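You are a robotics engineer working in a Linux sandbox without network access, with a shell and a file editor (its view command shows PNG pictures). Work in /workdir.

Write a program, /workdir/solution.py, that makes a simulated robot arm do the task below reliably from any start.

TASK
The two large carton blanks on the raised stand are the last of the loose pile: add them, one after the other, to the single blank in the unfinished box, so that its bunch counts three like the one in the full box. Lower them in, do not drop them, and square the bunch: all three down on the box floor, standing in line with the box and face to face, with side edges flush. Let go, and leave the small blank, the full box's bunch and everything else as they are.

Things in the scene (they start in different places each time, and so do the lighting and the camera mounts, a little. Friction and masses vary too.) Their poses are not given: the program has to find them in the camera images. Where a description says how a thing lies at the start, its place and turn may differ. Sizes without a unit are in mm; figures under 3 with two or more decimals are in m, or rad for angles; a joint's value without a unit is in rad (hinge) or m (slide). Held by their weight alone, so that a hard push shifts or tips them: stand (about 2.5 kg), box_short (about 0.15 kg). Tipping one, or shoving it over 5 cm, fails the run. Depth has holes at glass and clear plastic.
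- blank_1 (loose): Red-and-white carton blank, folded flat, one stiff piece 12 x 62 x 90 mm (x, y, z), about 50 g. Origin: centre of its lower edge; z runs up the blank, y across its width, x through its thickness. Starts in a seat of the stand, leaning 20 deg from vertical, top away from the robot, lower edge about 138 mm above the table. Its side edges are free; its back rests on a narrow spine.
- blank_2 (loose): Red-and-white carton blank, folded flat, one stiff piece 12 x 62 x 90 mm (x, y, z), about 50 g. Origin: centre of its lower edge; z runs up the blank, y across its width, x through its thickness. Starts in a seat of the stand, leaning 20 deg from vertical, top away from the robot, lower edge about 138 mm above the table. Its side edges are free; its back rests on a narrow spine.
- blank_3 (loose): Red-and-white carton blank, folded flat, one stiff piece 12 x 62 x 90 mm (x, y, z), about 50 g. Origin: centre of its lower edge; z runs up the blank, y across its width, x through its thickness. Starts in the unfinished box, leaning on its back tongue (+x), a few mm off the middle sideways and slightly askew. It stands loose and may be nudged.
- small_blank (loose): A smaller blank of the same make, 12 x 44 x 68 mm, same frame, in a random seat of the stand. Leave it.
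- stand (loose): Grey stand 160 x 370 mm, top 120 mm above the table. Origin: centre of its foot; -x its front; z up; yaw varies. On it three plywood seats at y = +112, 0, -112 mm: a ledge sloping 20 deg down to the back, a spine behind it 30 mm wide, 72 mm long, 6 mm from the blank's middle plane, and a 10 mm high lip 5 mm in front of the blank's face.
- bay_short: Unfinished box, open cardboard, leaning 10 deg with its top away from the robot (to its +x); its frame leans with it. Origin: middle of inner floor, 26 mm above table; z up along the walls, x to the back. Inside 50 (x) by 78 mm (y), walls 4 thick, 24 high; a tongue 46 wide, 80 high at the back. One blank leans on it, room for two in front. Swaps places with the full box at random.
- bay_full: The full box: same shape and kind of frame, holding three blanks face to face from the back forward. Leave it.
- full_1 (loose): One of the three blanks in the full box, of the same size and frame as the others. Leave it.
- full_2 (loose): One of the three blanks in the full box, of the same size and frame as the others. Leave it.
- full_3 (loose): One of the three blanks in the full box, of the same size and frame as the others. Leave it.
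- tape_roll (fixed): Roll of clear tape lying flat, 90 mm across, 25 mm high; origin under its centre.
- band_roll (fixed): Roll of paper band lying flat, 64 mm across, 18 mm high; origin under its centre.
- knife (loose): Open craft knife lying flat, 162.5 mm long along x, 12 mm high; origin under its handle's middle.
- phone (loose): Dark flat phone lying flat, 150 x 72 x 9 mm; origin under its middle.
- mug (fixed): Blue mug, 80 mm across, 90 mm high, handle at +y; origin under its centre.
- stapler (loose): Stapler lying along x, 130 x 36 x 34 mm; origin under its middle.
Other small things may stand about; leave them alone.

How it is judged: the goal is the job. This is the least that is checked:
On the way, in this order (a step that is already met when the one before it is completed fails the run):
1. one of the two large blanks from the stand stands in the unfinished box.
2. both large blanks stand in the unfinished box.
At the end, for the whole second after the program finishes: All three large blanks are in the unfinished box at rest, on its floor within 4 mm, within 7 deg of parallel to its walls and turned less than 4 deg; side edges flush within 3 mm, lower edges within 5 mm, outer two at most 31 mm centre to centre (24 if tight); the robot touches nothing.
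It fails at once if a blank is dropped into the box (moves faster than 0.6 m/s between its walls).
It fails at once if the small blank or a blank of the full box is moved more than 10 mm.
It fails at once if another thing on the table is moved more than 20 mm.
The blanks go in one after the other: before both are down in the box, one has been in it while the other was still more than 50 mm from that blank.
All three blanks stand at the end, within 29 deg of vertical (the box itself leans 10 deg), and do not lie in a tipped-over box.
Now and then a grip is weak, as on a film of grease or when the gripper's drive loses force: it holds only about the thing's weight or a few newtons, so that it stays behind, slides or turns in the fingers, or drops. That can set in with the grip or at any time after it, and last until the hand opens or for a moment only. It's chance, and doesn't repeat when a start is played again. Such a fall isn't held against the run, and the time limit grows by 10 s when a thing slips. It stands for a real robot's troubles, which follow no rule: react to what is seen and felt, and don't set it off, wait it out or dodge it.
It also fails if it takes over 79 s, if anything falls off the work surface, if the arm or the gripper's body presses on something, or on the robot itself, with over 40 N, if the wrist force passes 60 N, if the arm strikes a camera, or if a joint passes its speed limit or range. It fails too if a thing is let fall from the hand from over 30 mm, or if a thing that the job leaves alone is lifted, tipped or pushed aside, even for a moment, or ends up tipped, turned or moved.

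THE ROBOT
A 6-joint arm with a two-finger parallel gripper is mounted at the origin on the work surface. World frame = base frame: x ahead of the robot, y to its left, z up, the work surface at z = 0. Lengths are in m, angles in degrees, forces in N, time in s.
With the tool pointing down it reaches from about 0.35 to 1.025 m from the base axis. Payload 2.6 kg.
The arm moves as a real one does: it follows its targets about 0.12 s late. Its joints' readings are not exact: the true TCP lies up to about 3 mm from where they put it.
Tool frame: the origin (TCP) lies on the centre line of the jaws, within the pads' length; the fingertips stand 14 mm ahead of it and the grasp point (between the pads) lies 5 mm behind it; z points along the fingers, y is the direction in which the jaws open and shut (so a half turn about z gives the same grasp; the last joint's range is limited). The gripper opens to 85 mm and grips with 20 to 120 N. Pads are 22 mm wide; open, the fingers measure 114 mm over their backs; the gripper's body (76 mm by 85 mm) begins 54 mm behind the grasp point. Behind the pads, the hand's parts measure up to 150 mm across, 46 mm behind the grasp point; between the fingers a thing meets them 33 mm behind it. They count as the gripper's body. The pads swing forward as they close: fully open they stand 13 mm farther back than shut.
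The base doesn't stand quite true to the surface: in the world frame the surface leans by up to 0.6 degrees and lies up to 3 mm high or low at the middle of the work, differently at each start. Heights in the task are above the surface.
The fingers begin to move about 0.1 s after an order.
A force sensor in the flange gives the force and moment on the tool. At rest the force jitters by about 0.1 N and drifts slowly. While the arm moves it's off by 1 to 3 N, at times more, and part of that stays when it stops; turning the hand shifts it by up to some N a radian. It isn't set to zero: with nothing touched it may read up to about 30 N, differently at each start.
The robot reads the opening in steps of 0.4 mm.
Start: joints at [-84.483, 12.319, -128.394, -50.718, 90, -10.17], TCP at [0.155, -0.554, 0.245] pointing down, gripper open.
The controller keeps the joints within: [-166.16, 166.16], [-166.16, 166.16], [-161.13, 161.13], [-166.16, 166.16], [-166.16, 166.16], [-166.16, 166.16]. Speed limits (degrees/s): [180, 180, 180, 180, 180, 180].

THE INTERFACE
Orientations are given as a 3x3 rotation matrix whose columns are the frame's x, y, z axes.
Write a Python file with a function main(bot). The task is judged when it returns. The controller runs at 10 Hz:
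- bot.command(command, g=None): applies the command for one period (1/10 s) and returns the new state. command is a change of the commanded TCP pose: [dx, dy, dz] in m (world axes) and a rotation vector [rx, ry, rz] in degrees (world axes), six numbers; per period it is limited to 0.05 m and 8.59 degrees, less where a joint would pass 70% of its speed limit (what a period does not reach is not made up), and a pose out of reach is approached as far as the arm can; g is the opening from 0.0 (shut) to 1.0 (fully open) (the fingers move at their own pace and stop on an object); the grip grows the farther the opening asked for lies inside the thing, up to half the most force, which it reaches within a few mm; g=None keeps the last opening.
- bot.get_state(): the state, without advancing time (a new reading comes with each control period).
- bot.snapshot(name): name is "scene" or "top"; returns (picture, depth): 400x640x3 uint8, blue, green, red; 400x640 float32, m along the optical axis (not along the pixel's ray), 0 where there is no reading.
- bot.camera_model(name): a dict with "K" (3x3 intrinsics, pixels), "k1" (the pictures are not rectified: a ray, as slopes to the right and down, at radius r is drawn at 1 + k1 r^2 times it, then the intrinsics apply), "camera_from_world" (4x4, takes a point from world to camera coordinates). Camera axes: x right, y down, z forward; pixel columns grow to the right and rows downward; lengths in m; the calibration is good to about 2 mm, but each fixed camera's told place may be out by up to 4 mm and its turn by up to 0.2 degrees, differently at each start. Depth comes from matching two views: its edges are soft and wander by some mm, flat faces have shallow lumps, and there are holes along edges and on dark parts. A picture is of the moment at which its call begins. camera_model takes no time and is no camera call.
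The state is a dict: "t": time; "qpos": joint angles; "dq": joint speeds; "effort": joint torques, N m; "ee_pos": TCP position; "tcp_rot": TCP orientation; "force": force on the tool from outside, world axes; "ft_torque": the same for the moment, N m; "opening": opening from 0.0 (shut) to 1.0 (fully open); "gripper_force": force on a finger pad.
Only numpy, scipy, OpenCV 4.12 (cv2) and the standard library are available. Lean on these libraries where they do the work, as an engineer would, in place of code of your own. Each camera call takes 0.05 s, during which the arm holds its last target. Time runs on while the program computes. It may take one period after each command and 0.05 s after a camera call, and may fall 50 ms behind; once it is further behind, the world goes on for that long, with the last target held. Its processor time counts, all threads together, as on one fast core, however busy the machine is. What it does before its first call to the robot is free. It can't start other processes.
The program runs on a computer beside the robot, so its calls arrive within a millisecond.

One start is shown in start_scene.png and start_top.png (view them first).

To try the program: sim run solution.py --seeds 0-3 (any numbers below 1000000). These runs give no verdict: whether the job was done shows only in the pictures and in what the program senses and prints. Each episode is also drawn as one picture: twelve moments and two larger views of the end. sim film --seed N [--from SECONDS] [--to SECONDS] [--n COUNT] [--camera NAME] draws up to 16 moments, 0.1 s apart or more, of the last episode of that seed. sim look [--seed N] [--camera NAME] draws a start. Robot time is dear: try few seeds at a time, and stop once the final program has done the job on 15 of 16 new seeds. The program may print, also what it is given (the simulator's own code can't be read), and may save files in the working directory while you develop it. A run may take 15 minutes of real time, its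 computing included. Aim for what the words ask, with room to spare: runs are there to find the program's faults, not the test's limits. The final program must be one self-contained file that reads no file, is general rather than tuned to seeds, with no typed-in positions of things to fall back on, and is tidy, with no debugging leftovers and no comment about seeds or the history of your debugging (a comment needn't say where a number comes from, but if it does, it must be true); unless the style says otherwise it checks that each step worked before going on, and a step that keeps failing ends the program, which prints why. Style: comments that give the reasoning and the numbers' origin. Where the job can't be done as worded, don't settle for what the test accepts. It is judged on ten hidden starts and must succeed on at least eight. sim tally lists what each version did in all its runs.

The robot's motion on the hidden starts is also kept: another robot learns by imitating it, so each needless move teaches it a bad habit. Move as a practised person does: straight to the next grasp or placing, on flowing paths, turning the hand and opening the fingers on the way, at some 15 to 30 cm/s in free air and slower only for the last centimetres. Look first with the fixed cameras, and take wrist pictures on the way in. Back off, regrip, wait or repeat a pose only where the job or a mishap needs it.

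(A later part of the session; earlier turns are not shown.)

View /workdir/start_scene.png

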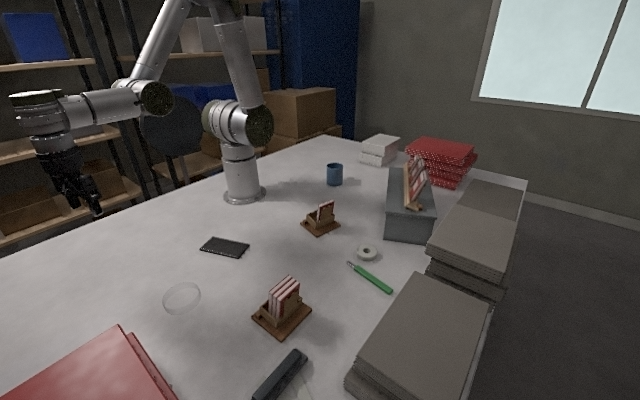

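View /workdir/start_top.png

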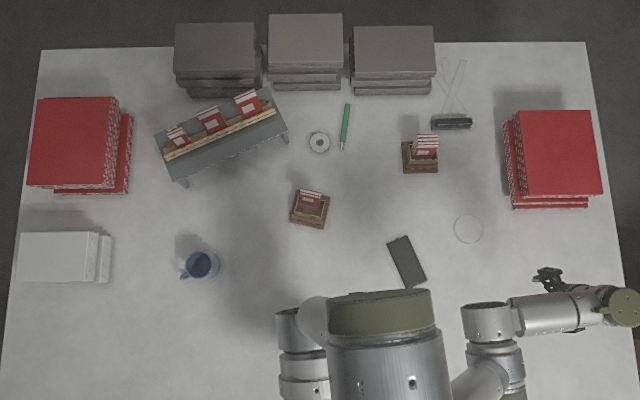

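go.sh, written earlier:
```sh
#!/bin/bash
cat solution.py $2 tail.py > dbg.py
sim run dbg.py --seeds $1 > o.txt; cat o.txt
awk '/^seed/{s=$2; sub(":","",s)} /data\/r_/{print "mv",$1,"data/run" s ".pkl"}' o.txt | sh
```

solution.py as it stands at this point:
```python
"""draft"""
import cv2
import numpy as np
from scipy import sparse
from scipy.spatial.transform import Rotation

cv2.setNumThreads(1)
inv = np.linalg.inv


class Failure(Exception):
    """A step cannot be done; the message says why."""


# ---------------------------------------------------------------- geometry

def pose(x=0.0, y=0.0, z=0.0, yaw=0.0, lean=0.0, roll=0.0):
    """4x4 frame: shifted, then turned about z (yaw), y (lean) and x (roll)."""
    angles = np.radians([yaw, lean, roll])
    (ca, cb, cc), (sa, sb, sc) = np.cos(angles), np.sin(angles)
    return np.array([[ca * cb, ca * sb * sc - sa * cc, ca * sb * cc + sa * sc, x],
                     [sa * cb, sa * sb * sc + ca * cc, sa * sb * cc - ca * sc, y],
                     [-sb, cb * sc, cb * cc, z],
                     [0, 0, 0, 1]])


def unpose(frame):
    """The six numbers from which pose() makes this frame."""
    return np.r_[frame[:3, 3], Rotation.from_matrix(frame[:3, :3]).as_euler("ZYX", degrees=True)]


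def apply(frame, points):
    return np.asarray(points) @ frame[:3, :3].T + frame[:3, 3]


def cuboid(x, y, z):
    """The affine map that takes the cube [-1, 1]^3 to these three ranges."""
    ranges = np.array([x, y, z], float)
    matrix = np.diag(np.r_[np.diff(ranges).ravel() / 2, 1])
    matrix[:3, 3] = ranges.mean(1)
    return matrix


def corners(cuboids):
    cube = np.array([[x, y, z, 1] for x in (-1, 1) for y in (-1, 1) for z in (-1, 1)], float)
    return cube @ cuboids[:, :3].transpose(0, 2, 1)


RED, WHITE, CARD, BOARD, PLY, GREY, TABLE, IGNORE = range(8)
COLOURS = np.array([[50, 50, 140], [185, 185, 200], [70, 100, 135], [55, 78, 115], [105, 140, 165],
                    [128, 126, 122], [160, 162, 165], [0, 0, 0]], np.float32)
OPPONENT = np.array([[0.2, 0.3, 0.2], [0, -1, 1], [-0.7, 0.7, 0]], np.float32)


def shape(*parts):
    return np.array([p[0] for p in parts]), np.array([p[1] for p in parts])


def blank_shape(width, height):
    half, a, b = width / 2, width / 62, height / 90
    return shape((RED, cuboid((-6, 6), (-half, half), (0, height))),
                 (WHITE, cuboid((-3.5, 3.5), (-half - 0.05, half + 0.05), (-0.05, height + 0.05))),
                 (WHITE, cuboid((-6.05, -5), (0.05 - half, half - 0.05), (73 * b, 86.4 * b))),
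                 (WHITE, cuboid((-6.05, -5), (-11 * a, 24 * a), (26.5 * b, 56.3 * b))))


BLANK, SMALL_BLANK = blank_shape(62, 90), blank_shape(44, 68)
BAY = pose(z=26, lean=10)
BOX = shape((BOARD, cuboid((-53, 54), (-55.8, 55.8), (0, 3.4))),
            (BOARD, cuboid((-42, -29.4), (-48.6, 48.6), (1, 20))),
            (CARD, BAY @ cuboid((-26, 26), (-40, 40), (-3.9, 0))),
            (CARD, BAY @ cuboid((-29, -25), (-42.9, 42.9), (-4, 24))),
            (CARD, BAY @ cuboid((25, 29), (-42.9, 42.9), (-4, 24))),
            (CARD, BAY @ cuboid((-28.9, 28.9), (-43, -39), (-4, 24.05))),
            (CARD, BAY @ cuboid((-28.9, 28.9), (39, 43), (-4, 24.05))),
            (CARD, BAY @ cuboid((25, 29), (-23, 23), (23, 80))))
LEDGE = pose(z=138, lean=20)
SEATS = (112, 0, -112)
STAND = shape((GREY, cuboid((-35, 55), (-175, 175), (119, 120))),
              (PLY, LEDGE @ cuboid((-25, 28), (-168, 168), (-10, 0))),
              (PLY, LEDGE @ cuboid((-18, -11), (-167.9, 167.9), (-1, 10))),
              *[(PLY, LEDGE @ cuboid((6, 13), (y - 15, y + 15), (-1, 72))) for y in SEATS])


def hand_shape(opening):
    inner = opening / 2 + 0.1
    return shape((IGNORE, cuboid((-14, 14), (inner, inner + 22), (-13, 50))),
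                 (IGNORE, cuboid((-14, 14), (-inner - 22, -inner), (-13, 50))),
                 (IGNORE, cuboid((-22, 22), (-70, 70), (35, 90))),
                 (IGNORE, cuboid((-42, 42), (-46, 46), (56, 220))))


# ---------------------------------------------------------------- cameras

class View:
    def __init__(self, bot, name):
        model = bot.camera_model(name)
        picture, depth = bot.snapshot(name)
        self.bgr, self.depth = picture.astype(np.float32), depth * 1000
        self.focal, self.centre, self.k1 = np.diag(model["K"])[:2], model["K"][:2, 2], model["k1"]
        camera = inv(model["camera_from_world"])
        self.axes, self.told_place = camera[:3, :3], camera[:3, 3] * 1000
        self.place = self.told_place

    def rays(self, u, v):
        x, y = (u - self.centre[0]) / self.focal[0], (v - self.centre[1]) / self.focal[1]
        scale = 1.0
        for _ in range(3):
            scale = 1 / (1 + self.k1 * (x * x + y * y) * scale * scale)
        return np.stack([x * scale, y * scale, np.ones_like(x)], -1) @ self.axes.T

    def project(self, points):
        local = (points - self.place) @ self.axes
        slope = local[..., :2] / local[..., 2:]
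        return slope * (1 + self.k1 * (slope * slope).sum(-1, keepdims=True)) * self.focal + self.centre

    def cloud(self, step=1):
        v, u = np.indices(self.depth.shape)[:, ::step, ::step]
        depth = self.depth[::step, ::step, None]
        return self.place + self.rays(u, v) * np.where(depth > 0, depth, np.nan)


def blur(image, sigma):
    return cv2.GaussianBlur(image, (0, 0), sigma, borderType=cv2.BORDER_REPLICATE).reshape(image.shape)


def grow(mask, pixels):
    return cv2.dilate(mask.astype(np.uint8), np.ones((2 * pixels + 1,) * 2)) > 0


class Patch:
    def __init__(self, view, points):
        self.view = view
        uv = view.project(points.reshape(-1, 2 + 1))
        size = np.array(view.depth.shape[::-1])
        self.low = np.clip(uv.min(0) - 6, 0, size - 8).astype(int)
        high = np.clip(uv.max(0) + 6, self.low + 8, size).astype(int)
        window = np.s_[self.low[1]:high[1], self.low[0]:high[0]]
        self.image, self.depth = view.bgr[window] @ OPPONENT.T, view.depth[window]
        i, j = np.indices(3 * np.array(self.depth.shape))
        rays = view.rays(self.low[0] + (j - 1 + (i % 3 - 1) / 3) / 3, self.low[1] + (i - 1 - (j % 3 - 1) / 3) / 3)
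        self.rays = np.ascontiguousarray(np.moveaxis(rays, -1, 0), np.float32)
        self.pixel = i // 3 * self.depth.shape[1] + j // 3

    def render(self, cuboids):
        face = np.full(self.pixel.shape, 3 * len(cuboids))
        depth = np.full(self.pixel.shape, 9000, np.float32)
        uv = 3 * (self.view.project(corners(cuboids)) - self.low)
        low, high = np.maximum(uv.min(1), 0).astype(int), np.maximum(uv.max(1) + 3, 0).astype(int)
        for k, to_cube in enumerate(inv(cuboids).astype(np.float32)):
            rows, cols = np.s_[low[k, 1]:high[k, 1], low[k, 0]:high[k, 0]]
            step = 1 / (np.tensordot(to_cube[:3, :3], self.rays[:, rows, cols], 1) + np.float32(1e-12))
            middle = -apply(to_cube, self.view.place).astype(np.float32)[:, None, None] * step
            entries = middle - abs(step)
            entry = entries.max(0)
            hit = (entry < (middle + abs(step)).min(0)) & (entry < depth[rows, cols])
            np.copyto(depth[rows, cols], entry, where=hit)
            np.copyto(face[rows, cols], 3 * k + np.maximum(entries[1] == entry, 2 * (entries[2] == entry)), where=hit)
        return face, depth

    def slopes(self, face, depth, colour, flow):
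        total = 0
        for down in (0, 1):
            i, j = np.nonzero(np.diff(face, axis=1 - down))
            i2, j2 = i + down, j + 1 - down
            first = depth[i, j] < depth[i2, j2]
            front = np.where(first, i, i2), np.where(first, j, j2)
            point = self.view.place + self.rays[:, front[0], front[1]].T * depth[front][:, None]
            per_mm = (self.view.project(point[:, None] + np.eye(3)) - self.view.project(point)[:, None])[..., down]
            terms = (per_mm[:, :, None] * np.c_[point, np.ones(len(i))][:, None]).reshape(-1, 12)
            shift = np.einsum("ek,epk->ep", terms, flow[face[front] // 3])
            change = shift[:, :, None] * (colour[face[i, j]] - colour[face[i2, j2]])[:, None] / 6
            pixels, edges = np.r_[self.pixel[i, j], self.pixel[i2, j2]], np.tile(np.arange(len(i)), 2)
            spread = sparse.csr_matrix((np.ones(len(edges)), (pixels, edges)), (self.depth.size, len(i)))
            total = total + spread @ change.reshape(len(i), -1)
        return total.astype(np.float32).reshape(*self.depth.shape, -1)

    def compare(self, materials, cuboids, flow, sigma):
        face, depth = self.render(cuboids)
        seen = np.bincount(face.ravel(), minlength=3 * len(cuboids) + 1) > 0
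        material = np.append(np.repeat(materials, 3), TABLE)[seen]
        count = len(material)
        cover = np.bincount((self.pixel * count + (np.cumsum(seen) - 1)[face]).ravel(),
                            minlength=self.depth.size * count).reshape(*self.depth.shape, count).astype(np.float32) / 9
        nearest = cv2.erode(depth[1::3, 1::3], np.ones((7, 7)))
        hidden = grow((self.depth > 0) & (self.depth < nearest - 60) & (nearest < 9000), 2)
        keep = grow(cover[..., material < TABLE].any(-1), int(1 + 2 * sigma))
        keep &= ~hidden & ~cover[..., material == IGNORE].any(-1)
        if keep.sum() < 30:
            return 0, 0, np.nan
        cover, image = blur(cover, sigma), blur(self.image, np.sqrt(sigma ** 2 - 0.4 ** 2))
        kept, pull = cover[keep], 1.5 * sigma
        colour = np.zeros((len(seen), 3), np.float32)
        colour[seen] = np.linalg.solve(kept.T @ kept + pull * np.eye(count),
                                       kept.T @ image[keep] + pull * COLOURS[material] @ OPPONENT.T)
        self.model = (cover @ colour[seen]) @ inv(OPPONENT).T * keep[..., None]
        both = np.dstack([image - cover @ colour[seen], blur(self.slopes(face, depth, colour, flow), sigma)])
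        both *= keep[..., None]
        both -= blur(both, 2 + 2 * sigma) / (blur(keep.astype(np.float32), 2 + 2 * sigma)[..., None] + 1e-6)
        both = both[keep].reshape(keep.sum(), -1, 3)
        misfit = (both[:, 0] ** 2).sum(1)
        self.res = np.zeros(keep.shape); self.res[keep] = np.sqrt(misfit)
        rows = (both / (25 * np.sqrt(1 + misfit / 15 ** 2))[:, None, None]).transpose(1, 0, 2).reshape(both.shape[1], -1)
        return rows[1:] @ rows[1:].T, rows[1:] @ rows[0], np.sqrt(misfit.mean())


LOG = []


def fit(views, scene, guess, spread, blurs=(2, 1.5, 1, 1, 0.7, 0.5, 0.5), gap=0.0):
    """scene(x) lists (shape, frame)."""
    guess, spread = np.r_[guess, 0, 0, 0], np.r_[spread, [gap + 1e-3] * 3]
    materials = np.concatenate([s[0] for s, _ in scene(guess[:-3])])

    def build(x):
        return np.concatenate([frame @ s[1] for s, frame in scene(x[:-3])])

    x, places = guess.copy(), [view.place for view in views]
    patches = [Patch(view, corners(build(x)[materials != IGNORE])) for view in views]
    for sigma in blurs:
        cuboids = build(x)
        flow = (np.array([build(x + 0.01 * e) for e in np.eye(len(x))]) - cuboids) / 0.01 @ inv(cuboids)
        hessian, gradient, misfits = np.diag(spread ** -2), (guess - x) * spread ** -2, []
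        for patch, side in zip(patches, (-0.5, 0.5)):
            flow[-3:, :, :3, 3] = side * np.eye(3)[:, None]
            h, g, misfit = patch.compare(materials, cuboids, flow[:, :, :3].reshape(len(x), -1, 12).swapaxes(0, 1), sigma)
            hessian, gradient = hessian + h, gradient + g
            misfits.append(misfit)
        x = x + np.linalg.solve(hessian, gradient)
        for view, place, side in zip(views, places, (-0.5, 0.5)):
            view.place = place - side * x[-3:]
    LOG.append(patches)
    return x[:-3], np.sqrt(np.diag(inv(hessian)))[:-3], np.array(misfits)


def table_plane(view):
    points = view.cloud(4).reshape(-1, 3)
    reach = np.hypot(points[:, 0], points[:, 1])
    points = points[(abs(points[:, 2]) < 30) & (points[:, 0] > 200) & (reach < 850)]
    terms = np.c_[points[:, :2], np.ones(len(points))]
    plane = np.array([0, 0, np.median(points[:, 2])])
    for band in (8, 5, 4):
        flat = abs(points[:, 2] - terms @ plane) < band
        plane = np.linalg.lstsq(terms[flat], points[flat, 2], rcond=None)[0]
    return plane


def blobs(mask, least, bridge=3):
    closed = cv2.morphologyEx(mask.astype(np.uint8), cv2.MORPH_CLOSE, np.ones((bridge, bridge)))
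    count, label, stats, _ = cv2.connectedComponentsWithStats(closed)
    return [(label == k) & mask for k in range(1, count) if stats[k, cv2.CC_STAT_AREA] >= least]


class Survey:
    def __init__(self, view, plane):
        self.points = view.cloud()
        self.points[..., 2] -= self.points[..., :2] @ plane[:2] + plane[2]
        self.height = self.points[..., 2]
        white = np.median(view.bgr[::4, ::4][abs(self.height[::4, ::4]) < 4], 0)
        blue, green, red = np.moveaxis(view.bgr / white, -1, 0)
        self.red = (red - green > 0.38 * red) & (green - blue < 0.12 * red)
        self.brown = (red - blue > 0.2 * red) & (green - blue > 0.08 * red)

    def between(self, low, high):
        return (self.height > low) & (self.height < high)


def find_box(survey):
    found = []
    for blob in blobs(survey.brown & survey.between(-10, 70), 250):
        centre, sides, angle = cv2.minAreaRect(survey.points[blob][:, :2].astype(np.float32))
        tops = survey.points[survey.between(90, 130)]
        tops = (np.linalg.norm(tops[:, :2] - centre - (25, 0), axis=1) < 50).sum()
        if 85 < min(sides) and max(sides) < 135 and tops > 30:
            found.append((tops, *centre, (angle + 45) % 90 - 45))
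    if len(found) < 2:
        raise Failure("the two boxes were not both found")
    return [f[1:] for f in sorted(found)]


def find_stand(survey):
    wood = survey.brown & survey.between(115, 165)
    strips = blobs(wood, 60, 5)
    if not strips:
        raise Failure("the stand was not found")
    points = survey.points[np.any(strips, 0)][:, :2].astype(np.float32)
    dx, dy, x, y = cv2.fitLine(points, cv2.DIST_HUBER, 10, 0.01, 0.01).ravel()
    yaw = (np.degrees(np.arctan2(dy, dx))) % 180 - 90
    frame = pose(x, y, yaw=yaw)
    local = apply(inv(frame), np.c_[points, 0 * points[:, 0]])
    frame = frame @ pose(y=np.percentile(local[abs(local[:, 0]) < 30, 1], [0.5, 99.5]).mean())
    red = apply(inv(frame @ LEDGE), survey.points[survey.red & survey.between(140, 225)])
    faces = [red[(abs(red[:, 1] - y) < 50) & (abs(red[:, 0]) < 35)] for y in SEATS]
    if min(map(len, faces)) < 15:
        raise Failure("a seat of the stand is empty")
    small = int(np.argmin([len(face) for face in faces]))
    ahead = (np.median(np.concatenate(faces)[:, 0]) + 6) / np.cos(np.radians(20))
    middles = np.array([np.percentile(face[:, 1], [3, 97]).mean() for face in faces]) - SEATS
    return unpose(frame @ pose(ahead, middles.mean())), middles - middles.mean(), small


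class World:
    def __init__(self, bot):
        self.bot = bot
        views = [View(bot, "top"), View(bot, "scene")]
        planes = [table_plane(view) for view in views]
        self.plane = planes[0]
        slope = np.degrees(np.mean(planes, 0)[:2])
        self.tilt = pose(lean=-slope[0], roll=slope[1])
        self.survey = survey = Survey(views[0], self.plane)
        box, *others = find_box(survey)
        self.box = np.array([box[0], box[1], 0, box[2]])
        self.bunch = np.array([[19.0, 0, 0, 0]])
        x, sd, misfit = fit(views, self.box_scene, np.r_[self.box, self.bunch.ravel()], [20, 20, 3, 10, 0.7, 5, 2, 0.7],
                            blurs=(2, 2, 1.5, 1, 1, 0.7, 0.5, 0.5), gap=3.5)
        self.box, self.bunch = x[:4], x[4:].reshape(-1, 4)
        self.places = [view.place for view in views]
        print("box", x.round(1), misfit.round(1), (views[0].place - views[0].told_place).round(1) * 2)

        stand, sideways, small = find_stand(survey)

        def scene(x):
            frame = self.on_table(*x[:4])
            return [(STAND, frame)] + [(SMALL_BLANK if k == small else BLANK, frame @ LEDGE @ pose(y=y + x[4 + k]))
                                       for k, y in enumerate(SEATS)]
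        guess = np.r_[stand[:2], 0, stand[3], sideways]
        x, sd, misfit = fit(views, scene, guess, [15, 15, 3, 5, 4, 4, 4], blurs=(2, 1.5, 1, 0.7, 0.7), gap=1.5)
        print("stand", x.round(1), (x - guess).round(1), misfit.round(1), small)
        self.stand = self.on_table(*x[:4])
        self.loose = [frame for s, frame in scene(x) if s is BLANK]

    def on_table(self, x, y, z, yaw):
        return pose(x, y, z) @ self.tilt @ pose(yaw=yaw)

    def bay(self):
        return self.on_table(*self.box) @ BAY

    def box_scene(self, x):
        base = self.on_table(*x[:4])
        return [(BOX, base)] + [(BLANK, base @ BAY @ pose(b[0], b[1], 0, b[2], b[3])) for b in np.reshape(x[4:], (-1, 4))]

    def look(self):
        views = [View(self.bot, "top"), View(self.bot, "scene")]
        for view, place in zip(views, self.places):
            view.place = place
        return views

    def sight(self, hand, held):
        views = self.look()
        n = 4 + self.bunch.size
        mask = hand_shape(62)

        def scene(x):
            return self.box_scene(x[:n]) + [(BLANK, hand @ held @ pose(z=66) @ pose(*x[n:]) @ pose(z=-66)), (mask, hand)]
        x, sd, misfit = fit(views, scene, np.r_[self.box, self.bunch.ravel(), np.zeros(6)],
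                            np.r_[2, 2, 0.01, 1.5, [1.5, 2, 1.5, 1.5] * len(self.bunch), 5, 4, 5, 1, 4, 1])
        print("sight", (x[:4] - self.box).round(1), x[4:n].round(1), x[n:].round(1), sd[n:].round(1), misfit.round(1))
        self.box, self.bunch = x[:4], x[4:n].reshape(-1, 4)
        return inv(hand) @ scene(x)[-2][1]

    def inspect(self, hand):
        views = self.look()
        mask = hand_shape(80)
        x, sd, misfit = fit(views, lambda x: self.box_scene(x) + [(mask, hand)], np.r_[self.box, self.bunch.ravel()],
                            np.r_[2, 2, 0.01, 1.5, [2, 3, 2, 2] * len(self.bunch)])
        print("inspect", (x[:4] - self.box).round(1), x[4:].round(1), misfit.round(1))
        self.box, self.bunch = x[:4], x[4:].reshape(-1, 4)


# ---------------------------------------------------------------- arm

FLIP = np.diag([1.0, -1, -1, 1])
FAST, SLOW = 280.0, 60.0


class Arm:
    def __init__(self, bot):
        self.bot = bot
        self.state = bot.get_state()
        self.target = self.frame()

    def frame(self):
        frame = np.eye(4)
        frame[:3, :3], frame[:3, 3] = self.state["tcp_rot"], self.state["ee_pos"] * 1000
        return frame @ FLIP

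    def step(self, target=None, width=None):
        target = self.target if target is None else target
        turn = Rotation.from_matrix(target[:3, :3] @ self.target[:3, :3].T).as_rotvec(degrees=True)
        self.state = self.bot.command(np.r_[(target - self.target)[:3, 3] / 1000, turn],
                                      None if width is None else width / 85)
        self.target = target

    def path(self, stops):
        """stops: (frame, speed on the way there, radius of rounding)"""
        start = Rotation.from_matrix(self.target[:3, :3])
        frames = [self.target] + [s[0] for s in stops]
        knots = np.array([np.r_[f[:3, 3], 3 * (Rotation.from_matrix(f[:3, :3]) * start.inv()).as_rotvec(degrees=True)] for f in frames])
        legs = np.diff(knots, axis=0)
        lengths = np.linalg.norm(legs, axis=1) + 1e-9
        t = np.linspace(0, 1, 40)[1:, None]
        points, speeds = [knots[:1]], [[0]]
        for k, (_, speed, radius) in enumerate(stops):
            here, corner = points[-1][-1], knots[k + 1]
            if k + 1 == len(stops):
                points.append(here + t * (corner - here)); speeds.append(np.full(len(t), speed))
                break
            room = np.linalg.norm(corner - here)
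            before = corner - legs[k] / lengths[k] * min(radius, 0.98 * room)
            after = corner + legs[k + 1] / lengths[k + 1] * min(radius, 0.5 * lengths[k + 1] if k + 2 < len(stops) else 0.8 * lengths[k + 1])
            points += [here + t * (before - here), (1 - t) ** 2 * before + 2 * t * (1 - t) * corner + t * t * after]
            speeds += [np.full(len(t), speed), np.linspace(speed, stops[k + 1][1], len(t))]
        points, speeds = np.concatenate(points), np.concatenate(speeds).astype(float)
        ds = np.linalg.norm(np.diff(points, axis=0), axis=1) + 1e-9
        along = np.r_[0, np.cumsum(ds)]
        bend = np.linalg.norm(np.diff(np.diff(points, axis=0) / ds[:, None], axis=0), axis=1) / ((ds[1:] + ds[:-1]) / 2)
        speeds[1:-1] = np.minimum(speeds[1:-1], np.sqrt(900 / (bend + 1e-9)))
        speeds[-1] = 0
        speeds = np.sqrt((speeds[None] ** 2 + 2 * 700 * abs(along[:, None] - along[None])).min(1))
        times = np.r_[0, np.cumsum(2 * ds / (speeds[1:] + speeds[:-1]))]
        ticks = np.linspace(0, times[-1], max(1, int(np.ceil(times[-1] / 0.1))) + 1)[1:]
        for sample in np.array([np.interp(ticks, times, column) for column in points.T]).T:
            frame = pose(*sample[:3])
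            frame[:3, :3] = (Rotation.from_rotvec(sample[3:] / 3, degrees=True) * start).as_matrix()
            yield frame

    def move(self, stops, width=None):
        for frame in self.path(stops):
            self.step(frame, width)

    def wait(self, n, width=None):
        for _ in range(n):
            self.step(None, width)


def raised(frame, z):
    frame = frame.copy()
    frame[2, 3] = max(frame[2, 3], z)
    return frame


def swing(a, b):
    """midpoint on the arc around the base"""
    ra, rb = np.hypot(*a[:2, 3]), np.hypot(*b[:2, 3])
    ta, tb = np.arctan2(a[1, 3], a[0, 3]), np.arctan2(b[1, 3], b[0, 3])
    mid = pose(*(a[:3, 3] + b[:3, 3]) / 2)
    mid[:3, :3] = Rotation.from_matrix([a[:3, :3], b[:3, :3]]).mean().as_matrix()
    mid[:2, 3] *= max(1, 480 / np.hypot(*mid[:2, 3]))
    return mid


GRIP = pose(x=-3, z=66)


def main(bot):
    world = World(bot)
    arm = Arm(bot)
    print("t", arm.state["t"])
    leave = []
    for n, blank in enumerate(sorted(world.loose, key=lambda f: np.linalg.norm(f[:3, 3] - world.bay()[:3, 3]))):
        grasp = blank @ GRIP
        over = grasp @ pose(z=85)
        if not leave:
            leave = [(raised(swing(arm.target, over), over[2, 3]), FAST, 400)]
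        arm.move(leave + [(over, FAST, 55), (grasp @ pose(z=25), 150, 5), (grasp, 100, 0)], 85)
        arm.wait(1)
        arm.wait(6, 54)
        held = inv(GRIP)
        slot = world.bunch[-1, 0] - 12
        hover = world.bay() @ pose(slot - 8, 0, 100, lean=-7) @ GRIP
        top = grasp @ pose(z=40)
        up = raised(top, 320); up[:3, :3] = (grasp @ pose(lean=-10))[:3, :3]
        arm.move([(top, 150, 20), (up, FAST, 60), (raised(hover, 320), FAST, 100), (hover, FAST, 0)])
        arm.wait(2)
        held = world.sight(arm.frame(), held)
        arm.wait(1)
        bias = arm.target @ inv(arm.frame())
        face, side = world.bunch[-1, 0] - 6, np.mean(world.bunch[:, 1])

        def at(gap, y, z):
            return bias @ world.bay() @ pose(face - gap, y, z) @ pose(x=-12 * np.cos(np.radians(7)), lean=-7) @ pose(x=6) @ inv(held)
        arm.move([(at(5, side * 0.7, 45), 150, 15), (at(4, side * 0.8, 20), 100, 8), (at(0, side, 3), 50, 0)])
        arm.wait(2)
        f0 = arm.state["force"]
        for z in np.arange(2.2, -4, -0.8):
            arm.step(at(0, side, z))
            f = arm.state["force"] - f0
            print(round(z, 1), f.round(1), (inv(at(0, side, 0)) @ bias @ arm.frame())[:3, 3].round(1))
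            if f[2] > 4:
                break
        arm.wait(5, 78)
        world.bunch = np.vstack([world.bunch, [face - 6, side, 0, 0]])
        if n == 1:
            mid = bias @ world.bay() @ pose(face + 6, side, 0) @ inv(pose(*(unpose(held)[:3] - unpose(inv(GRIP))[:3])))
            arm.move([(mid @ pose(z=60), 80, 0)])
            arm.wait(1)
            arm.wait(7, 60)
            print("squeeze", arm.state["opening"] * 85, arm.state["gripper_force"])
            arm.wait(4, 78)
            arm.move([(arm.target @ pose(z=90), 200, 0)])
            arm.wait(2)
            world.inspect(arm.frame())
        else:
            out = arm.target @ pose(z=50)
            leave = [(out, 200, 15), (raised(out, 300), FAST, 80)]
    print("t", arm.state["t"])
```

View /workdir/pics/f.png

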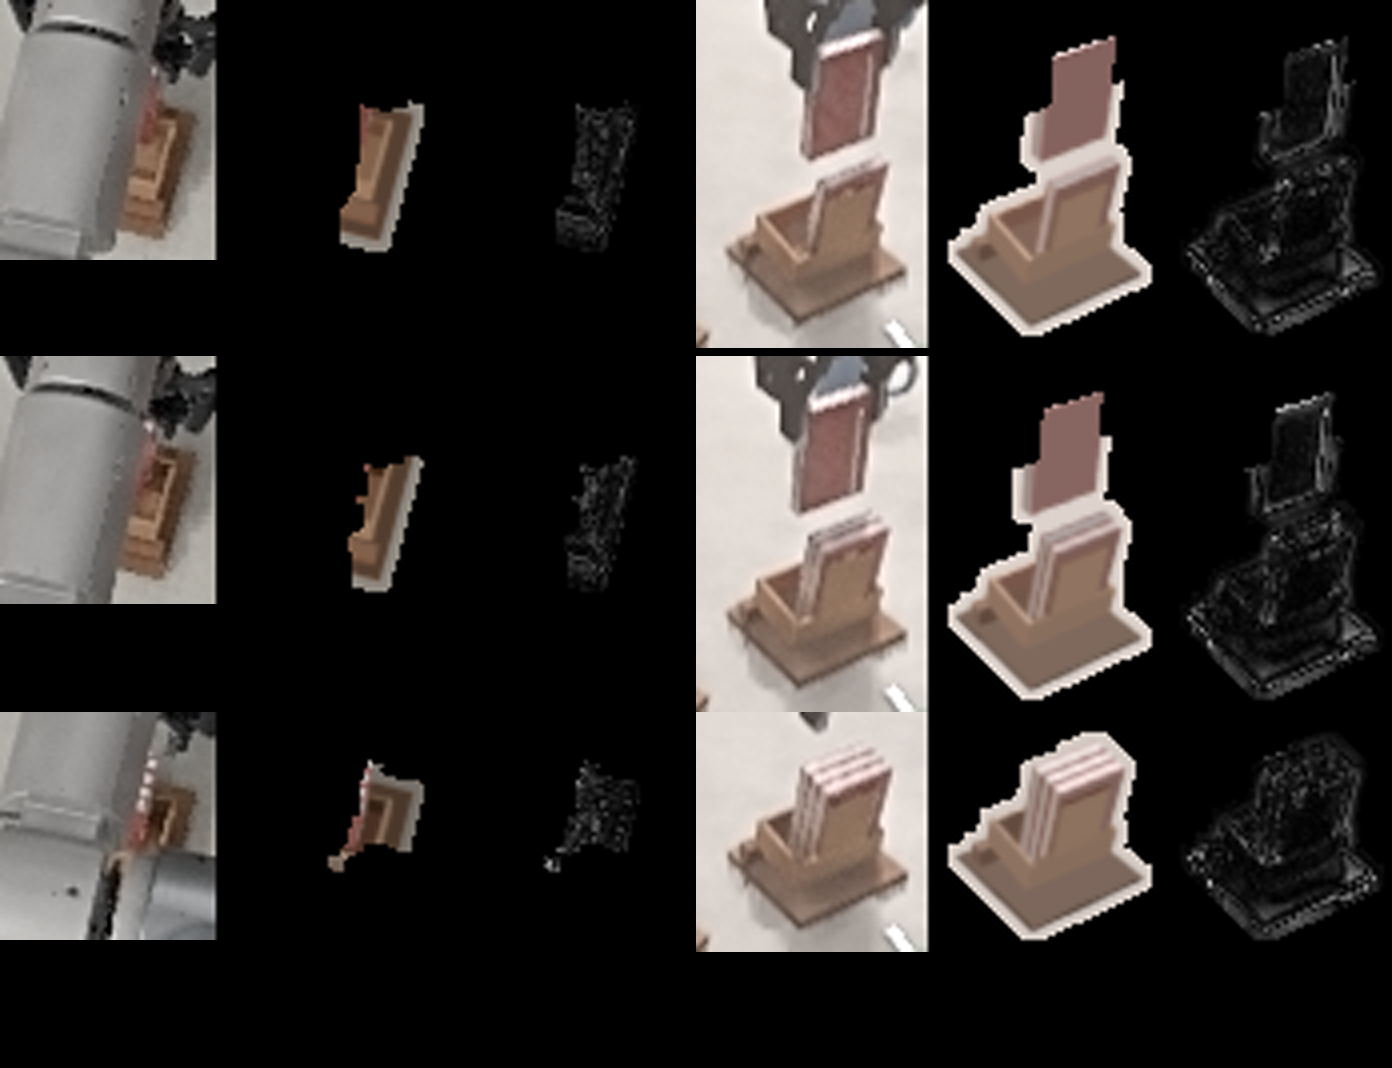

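```bash
cd /workdir; python - <<'E'
s=open('solution.py').read()
s=s.replace('''        views = [View(self.bot, "top"), View(self.bot, "scene")]
        for view''','''        views = [View(self.bot, "scene"), View(self.bot, "top")][::-1]
        for view''')
s=s.replace("(-11 * a, 24 * a), (26.5 * b, 56.3 * b))))","(-11 * a, 24 * a), (26.5 * b, 56.3 * b))),\n                 (WHITE, cuboid((5, 6.05), (20 * a, 23 * a), (4 * b, 86 * b))))")
open('solution.py','w').write(s)
E
cat > truth.py <<'E'

np.set_printoptions(precision=1,suppress=True,linewidth=200)
_keep={}
def _wrap(cls):
    init=cls.__init__
    def f(s,*a,**k): _keep[cls.__name__]=s; init(s,*a,**k)
    cls.__init__=f
_wrap(World); _wrap(Arm)
_m0=main
def main(bot):
    _m0(bot)
    w,a=_keep['World'],_keep['Arm']
    up=raised(a.target,300)
    a.move([(up,FAST,50),(pose(yaw=45)@up,FAST,0)]); a.wait(1)
    views=w.look(); n=len(w.bunch)
    def scene(x):
        base=w.on_table(*x[:4])
        return [(BOX,base)]+[(BLANK,base@BAY@pose(z=45)@pose(*b)@pose(z=-45)) for b in x[4:].reshape(-1,6)]
    g=np.r_[w.box,np.ravel([(19-12*k,w.bunch[0,1],0,0,0,0) for k in range(n)])]
    x,sd,m=fit(views,scene,g,np.r_[4,4,1,3,[4,5,3,3,3,3]*n],blurs=(1.5,1,1,.7,.7,.5,.5,.5,.5))
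    print('TRUTH box',x[:4],m); print(x[4:].reshape(-1,6))
E
./go.sh 1-6 truth.py | grep -v drawn
```

```text
seed 1: ran (27.03 s, 0.83 s of it while the program computed)
  peaks (forces smoothed over 0.04 s; joint_speed as a share of its limit): {'wrist_N': 10.98, 'joint_speed': 0.31}
  printed:
    box [ 541.3 -111.8   -4.    -6.4   19.3   -0.8    0.8    0.5] [ 7.6 11.6] [ 1.  -5.6  0.2]
    stand [476.7 199.4  -3.1  16.8   0.5   4.3  -2.4] [-2.8 -1.9 -3.1 -0.7 -1.8 -0.3  4.6] [11.5 14.3] 2
    t 0.3667
    sight [-0.1 -0.1  0.  -0.1] [20.  -1.7  1.   0.6] [ 2.7 -4.4 -4.6 -1.7  3.1 -0.1] [1.8 2.  1.7 0.6 0.6 0.7] [ 7.1 13.4]
    2.2 [0.2 0.1 0. ] [-0.1 -0.2  3.3]
    1.4 [-1.3  0.3  4.7] [ 0.1 -0.2  3.2]
    sight [0.3 0.2 0.  0.1] [19.9 -1.7  0.5  0.3 10.   0.5  0.7  1.9] [ 2.7 -2.8 -4.9 -0.7  3.7 -0.2] [2.3 2.4 2.1 0.7 0.6 0.7] [ 6.5 14. ]
    2.2 [ 0.1 -0.1 -0.4] [-0.5 -0.2  2.8]
    1.4 [-0.1  0.2  1.4] [-0.5 -0.2  2.6]
    0.6 [-2.3  1.2  7.9] [-0.2 -0.1  2.4]
    squeeze 61.11639344262295 65.30772104859352
    inspect [ 3.3 -0.1  0.   0.1] [21.   4.6  0.1  0.1  8.8  5.   1.4 -0.1 -1.4  6.1  0.8 -1.4] [11.1 12.1]
    t 22.5583
    TRUTH box [ 545.7 -112.    -3.2   -6.3] [ 7.5 11.6]
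    [[19.7  6.6 -1.7  1.1  0.  -0.4]
     [ 7.7  6.4 -1.1  0.6 -0.1 -0.3]
     [-4.   6.7 -0.9  1.  -0.6 -0.1]]
    data/r_1799214047174923735.pkl
seed 2: ran (28.99 s, 0.89 s of it while the program computed)
  peaks (forces smoothed over 0.04 s; joint_speed as a share of its limit): {'wrist_N': 11.13, 'joint_speed': 0.31}
  printed:
    box [ 404.2 -303.1    0.7   -7.    18.7    1.5   -1.1   -0.1] [ 7.3 11.1] [ 0.2 -0.6 -0.2]
    stand [574.3 253.6   3.1  17.8  -0.5   7.1   7.6] [-2.4 -4.2  3.1  0.5  6.7  3.   4.5] [ 9.2 14.4] 0
    t 0.3917
    sight [ 0.1  0.5  0.  -0.4] [18.4  0.6 -0.5  0. ] [ 0.3 -0.9 -6.3  0.4 -7.1  0.3] [3.1 1.3 2.3 0.8 0.9 0.6] [ 5.  10.8]
    2.2 [-0.5 -0.   0.5] [-1.8  0.1  2.3]
    1.4 [-0.2  0.   0.5] [-1.7  0.2  2. ]
    0.6 [-0.2  0.   0.4] [-1.9  0.5  0.8]
    -0.2 [0.3 1.4 3.6] [-1.7  0.4  0.1]
    -1.0 [-0.3  1.6  9.2] [-1.2  0.2  0.1]
    sight [ 0.9 -0.1  0.   0.2] [17.7  0.9  0.3 -1.   6.2  1.2 -0.   0. ] [-0.2 -0.7 -4.3  0.5 -4.   0.4] [3.2 1.3 2.3 0.8 0.8 0.6] [ 8.6 11.8]
    2.2 [ 0.   0.4 -0.3] [-1.6  0.3  2.5]
    1.4 [ 0.6 -0.1 -0.2] [-1.4  0.2  2.3]
    0.6 [0.8 0.9 5.1] [-1.2  0.3  1.8]
    squeeze 61.11639344262295 59.34152081608772
    inspect [ 0.4 -0.   0.  -0.2] [18.1  0.4  0.7 -0.   5.9  3.4  0.2 -0.6 -6.1  3.5  0.4  0.3] [ 6.1 10.7]
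    t 24.6
    TRUTH box [ 403.7 -303.1    2.6   -7.4] [ 6.2 10.6]
    [[19.7  2.  -1.5  0.2  0.  -0.2]
     [ 7.8  2.2 -1.2 -0.1 -0.1 -0.7]
     [-4.1  3.2 -1.7 -0.5  0.  -0.1]]
    data/r_1799214050004914409.pkl
seed 3: ran (25.7 s, 0.8 s of it while the program computed)
  peaks (forces smoothed over 0.04 s; joint_speed as a share of its limit): {'wrist_N': 13.11, 'joint_speed': 0.44}
  printed:
    box [ 428.7 -147.3   -1.5  -17.3   18.9    3.2    0.5    0.2] [ 8.8 10.4] [-0.2  1.8 -2.6]
    stand [565.9 123.7   0.6   4.8   1.3   2.8   7. ] [ 1.3 -0.3  0.6  0.2  7.3  1.9  1.9] [10.6 11.9] 0
    t 0.3583
    sight [ 0.1  0.1  0.  -0.3] [18.9  3.   0.7  0.4] [ 0.7 -2.2 -3.6 -0.4  1.6  0.9] [3.1 1.6 2.2 0.8 0.7 0.5] [ 9.4 11.2]
    2.2 [-0.2  0.1 -0.3] [-0.3  0.   2.3]
    1.4 [-0.2 -0.2 -0.5] [-0.2  0.1  2.1]
    0.6 [ 0.7 -0.3 -0.4] [-0.4  0.2  1.1]
    -0.2 [ 0.4  0.2 -0.3] [-0.7  0.2  0.1]
    -1.0 [-0.  -0.2  2.4] [-0.7  0.2 -0.6]
    -1.8 [-1.6  0.4  8.3] [-0.3  0.2 -0.8]
    sight [ 1.7  0.3 -0.  -0.1] [19.5  2.5  0.9  0.7  7.2  2.9 -0.2  0.6] [ 0.1 -1.2 -3.6 -0.3  1.8  0.5] [3.1 1.5 2.1 0.7 0.7 0.5] [ 8.9 10.6]
    2.2 [ 0.2 -0.1 -0.1] [-0.2 -0.   2.3]
    1.4 [ 0.3 -0.4  0.6] [-0.1  0.2  2.1]
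    0.6 [0.7 0.  0.3] [-0.3  0.2  1.2]
    -0.2 [ 0.6 -0.3  0.3] [-0.6  0.3  0.2]
    -1.0 [ 0.8 -0.2  0.2] [-0.8  0.4 -0.7]
    -1.8 [ 0.4 -0.2  2.8] [-0.8  0.4 -1.4]
    -2.6 [-0.2 -0.2  8.7] [-0.5  0.4 -1.6]
    squeeze 61.11639344262295 65.25452211499214
    inspect [ 4.5 -1.9 -0.  -0.1] [19.8  2.   0.1  0.8  7.2  1.2  0.3  1.2 -5.7  4.6 -0.2 -1.3] [ 9.7 10.6]
    t 21.4917
    TRUTH box [ 436.3 -149.4   -1.1  -17.9] [8.2 9.5]
    [[18.4  2.7 -1.2  0.6  1.1 -1.1]
     [ 8.1  3.4 -0.8  0.1 -0.9 -0.2]
     [-4.9  3.  -0.2 -0.2  0.1 -0.1]]
    data/r_1799214044332660832.pkl
seed 4: ran (25.64 s, 0.74 s of it while the program computed)
  peaks (forces smoothed over 0.04 s; joint_speed as a share of its limit): {'wrist_N': 31.44, 'joint_speed': 0.35}
  printed:
    box [490.1   8.    1.2   3.   18.8   5.6  -0.3  -0.3] [ 6.7 11.5] [-0.2 -0.8  1.2]
    stand [494.3 286.    2.9   4.   -2.2  -1.1   1.2] [-2.7  1.8  2.9 -0.5 -4.1  4.7 -2.7] [10.9 10. ] 1
    t 0.35
    sight [-0.9  0.6  0.   0.3] [18.7  5.  -0.3  0.3] [ 1.2  0.1 -1.6  0.2 -0.8 -0.2] [2.  3.1 2.4 0.6 1.  0.9] [ 6.9 11.2]
    2.2 [-0.2  0.  -0.5] [ 1.1 -1.2  4.9]
    1.4 [-0.8  1.   2.5] [ 1.7 -1.2  4.8]
    0.6 [-1.2  2.1  7.2] [ 2.3 -1.3  4.7]
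    sight [0.3 0.  0.  0.3] [18.8  5.8  0.6  0.1  6.8  4.2 -0.3  0.4] [ 1.1  0.6 -0.2  0.3 -0.4  0. ] [2.  3.1 2.5 0.6 1.1 0.9] [ 6.9 10.9]
    2.2 [-0.2 -0.1 -1. ] [ 2.1 -1.3  5.8]
    1.4 [-2.1  0.2  4.2] [ 2.5 -1.4  5.7]
    squeeze 61.471721311475406 18.900838941335678
    inspect [1.5 0.1 0.  0. ] [18.7  7.1  1.  -0.1  7.1  4.5  0.2  0.5 -4.1  4.1  0.1  0.1] [ 8.5 11.8]
    t 21.3917
    TRUTH box [492.2   8.    3.1   3.3] [ 8.3 10.6]
    [[18.1  8.1 -0.5  0.7 -0.4 -0.3]
     [ 6.1  5.4  0.4  1.1 -0.6  0.2]
     [-5.7  4.8  0.2  0.8 -0.7 -0.1]]
    data/r_1799214048931248391.pkl
seed 5: ran (31.04 s, 1.04 s of it while the program computed)
  peaks (forces smoothed over 0.04 s; joint_speed as a share of its limit): {'wrist_N': 9.1, 'joint_speed': 0.22}
  printed:
    box [ 611.  -294.1   -3.   -17.1   19.5    5.4    1.1    0.5] [ 8.  11.2] [ 2.   0.4 -1. ]
    stand [527.1 277.5   1.7  44.8   3.1   2.9   4.4] [-0.1 -2.2  1.7 -0.5 -0.1  2.8  7.8] [ 8.2 16.7] 2
    t 0.3667
    sight [ 0.5  0.1 -0.  -0.2] [18.9  4.9  1.2  0.8] [ 0.9 -2.   0.5 -0.2 -0.7  0.6] [2.2 1.3 3.  0.6 1.4 0.7] [ 7.2 12.2]
    2.2 [ 0.1 -0.1 -0.6] [0.1 0.2 3.2]
    1.4 [0.5 0.2 1.2] [0.5 0.2 3.1]
    0.6 [0.  0.4 5.1] [0.9 0.1 2.9]
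    sight [ 0.4  0.1 -0.  -0.2] [18.4  5.1  0.2  1.   6.7  7.1  0.4 -0.9] [-1.2 -0.6 -1.   0.3 -1.3  0.1] [2.2 1.3 2.8 0.6 1.2 0.7] [ 6.3 11.8]
    2.2 [-0.2  0.  -0.4] [0.1 0.2 3. ]
    1.4 [-0.3  0.4 -0.1] [-0.1  0.2  2.5]
    0.6 [-0.2  0.4  2.2] [-0.4  0.3  1.4]
    -0.2 [-0.2  1.   3.4] [0.1 0.2 1.3]
    -1.0 [-1.   1.1  7.4] [0.5 0.1 1.2]
    squeeze 61.11639344262295 65.11668249964714
    inspect [ 0.3 -0.3 -0.  -0.2] [18.1  7.5  1.2  1.3  7.   7.7  0.7  0.7 -5.8  8.2  0.6 -0.3] [ 9.9 11.2]
    t 26.1583
    TRUTH box [ 611.6 -294.6   -2.6  -17.3] [ 8.1 10.2]
    [[19.2  8.2 -1.1  0.4  1.4  0.4]
     [ 7.5  8.  -0.7  0.6  1.1 -0.2]
     [-4.9  8.5  1.8  0.4 -0.4 -0.1]]
    data/r_1799214082323747475.pkl
seed 6: ran (29.66 s, 0.96 s of it while the program computed)
  peaks (forces smoothed over 0.04 s; joint_speed as a share of its limit): {'wrist_N': 7.74, 'joint_speed': 0.22}
  printed:
    box [ 590.6 -352.6    2.9    1.1   19.4    2.9    0.2    0.8] [5.5 8. ] [1.4 1.8 2.8]
    stand [557.2 222.    1.9  17.    0.1  -3.8   2.5] [-1.8  1.6  1.9  0.2  0.2 -1.6  0.2] [ 8.2 10.3] 0
    t 0.3333
    sight [ 0.4 -0.5  0.  -0.3] [19.7  2.6  0.4  0.7] [ 2.2 -2.   0.1 -0.6 -0.8  0.2] [1.9 1.7 3.3 0.6 1.1 0.8] [6.5 8.7]
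    2.2 [0.1 0.2 0.4] [-0.   0.2  2.8]
    1.4 [ 0.3 -0.6  0.9] [0.2 0.1 2.7]
    0.6 [-0.1 -0.8  0.6] [-0.1  0.3  1.5]
    -0.2 [-0.4 -0.5  1.5] [-0.1  0.5  0.6]
    -1.0 [-0.4  0.6  4.9] [0.2 0.3 0.5]
    sight [-0.1  0.2  0.   0. ] [19.8  2.8  0.5  0.6  8.3  3.6  0.8 -0.2] [-2.6  1.   2.6  0.1 -0.2  0.2] [2.5 2.1 3.6 0.9 1.8 0.9] [8.6 9.6]
    2.2 [-0.2  0.2  0.1] [-0.4 -0.3  2.7]
    1.4 [-0.2 -0.2  0.5] [-0.1 -0.4  2.6]
    0.6 [-0.5  0.1  0.5] [-0.5 -0.2  1.3]
    -0.2 [ 0.1 -0.1  0.4] [-0.7  0.1  0.2]
    -1.0 [ 0.  -0.2  0. ] [-0.7  0.1 -0.5]
    -1.8 [0.1 0.2 0.1] [-0.7  0.2 -1.4]
    -2.6 [0.3 0.3 0.6] [-0.8  0.3 -2.2]
    -3.4 [-0.3  0.   0.4] [-0.9  0.4 -3. ]
    squeeze 61.11639344262295 64.77875590324402
    inspect [ 0.9 -0.3 -0.  -0.2] [19.5  2.   1.   0.9  8.   2.4  0.9  0.1 -4.2  5.2  0.3  0.2] [9.8 8.9]
    t 24.6917
    TRUTH box [ 592.1 -353.2    3.5    1. ] [8.4 8.7]
    [[18.4  3.2 -2.6  0.2  1.6  0.9]
     [ 7.1  3.3 -1.7 -0.1  1.3  0.6]
     [-0.8  3.3 -2.1 -0.4 -1.8  0.6]]
    data/r_1799214092012498135.pkl
6 run
```

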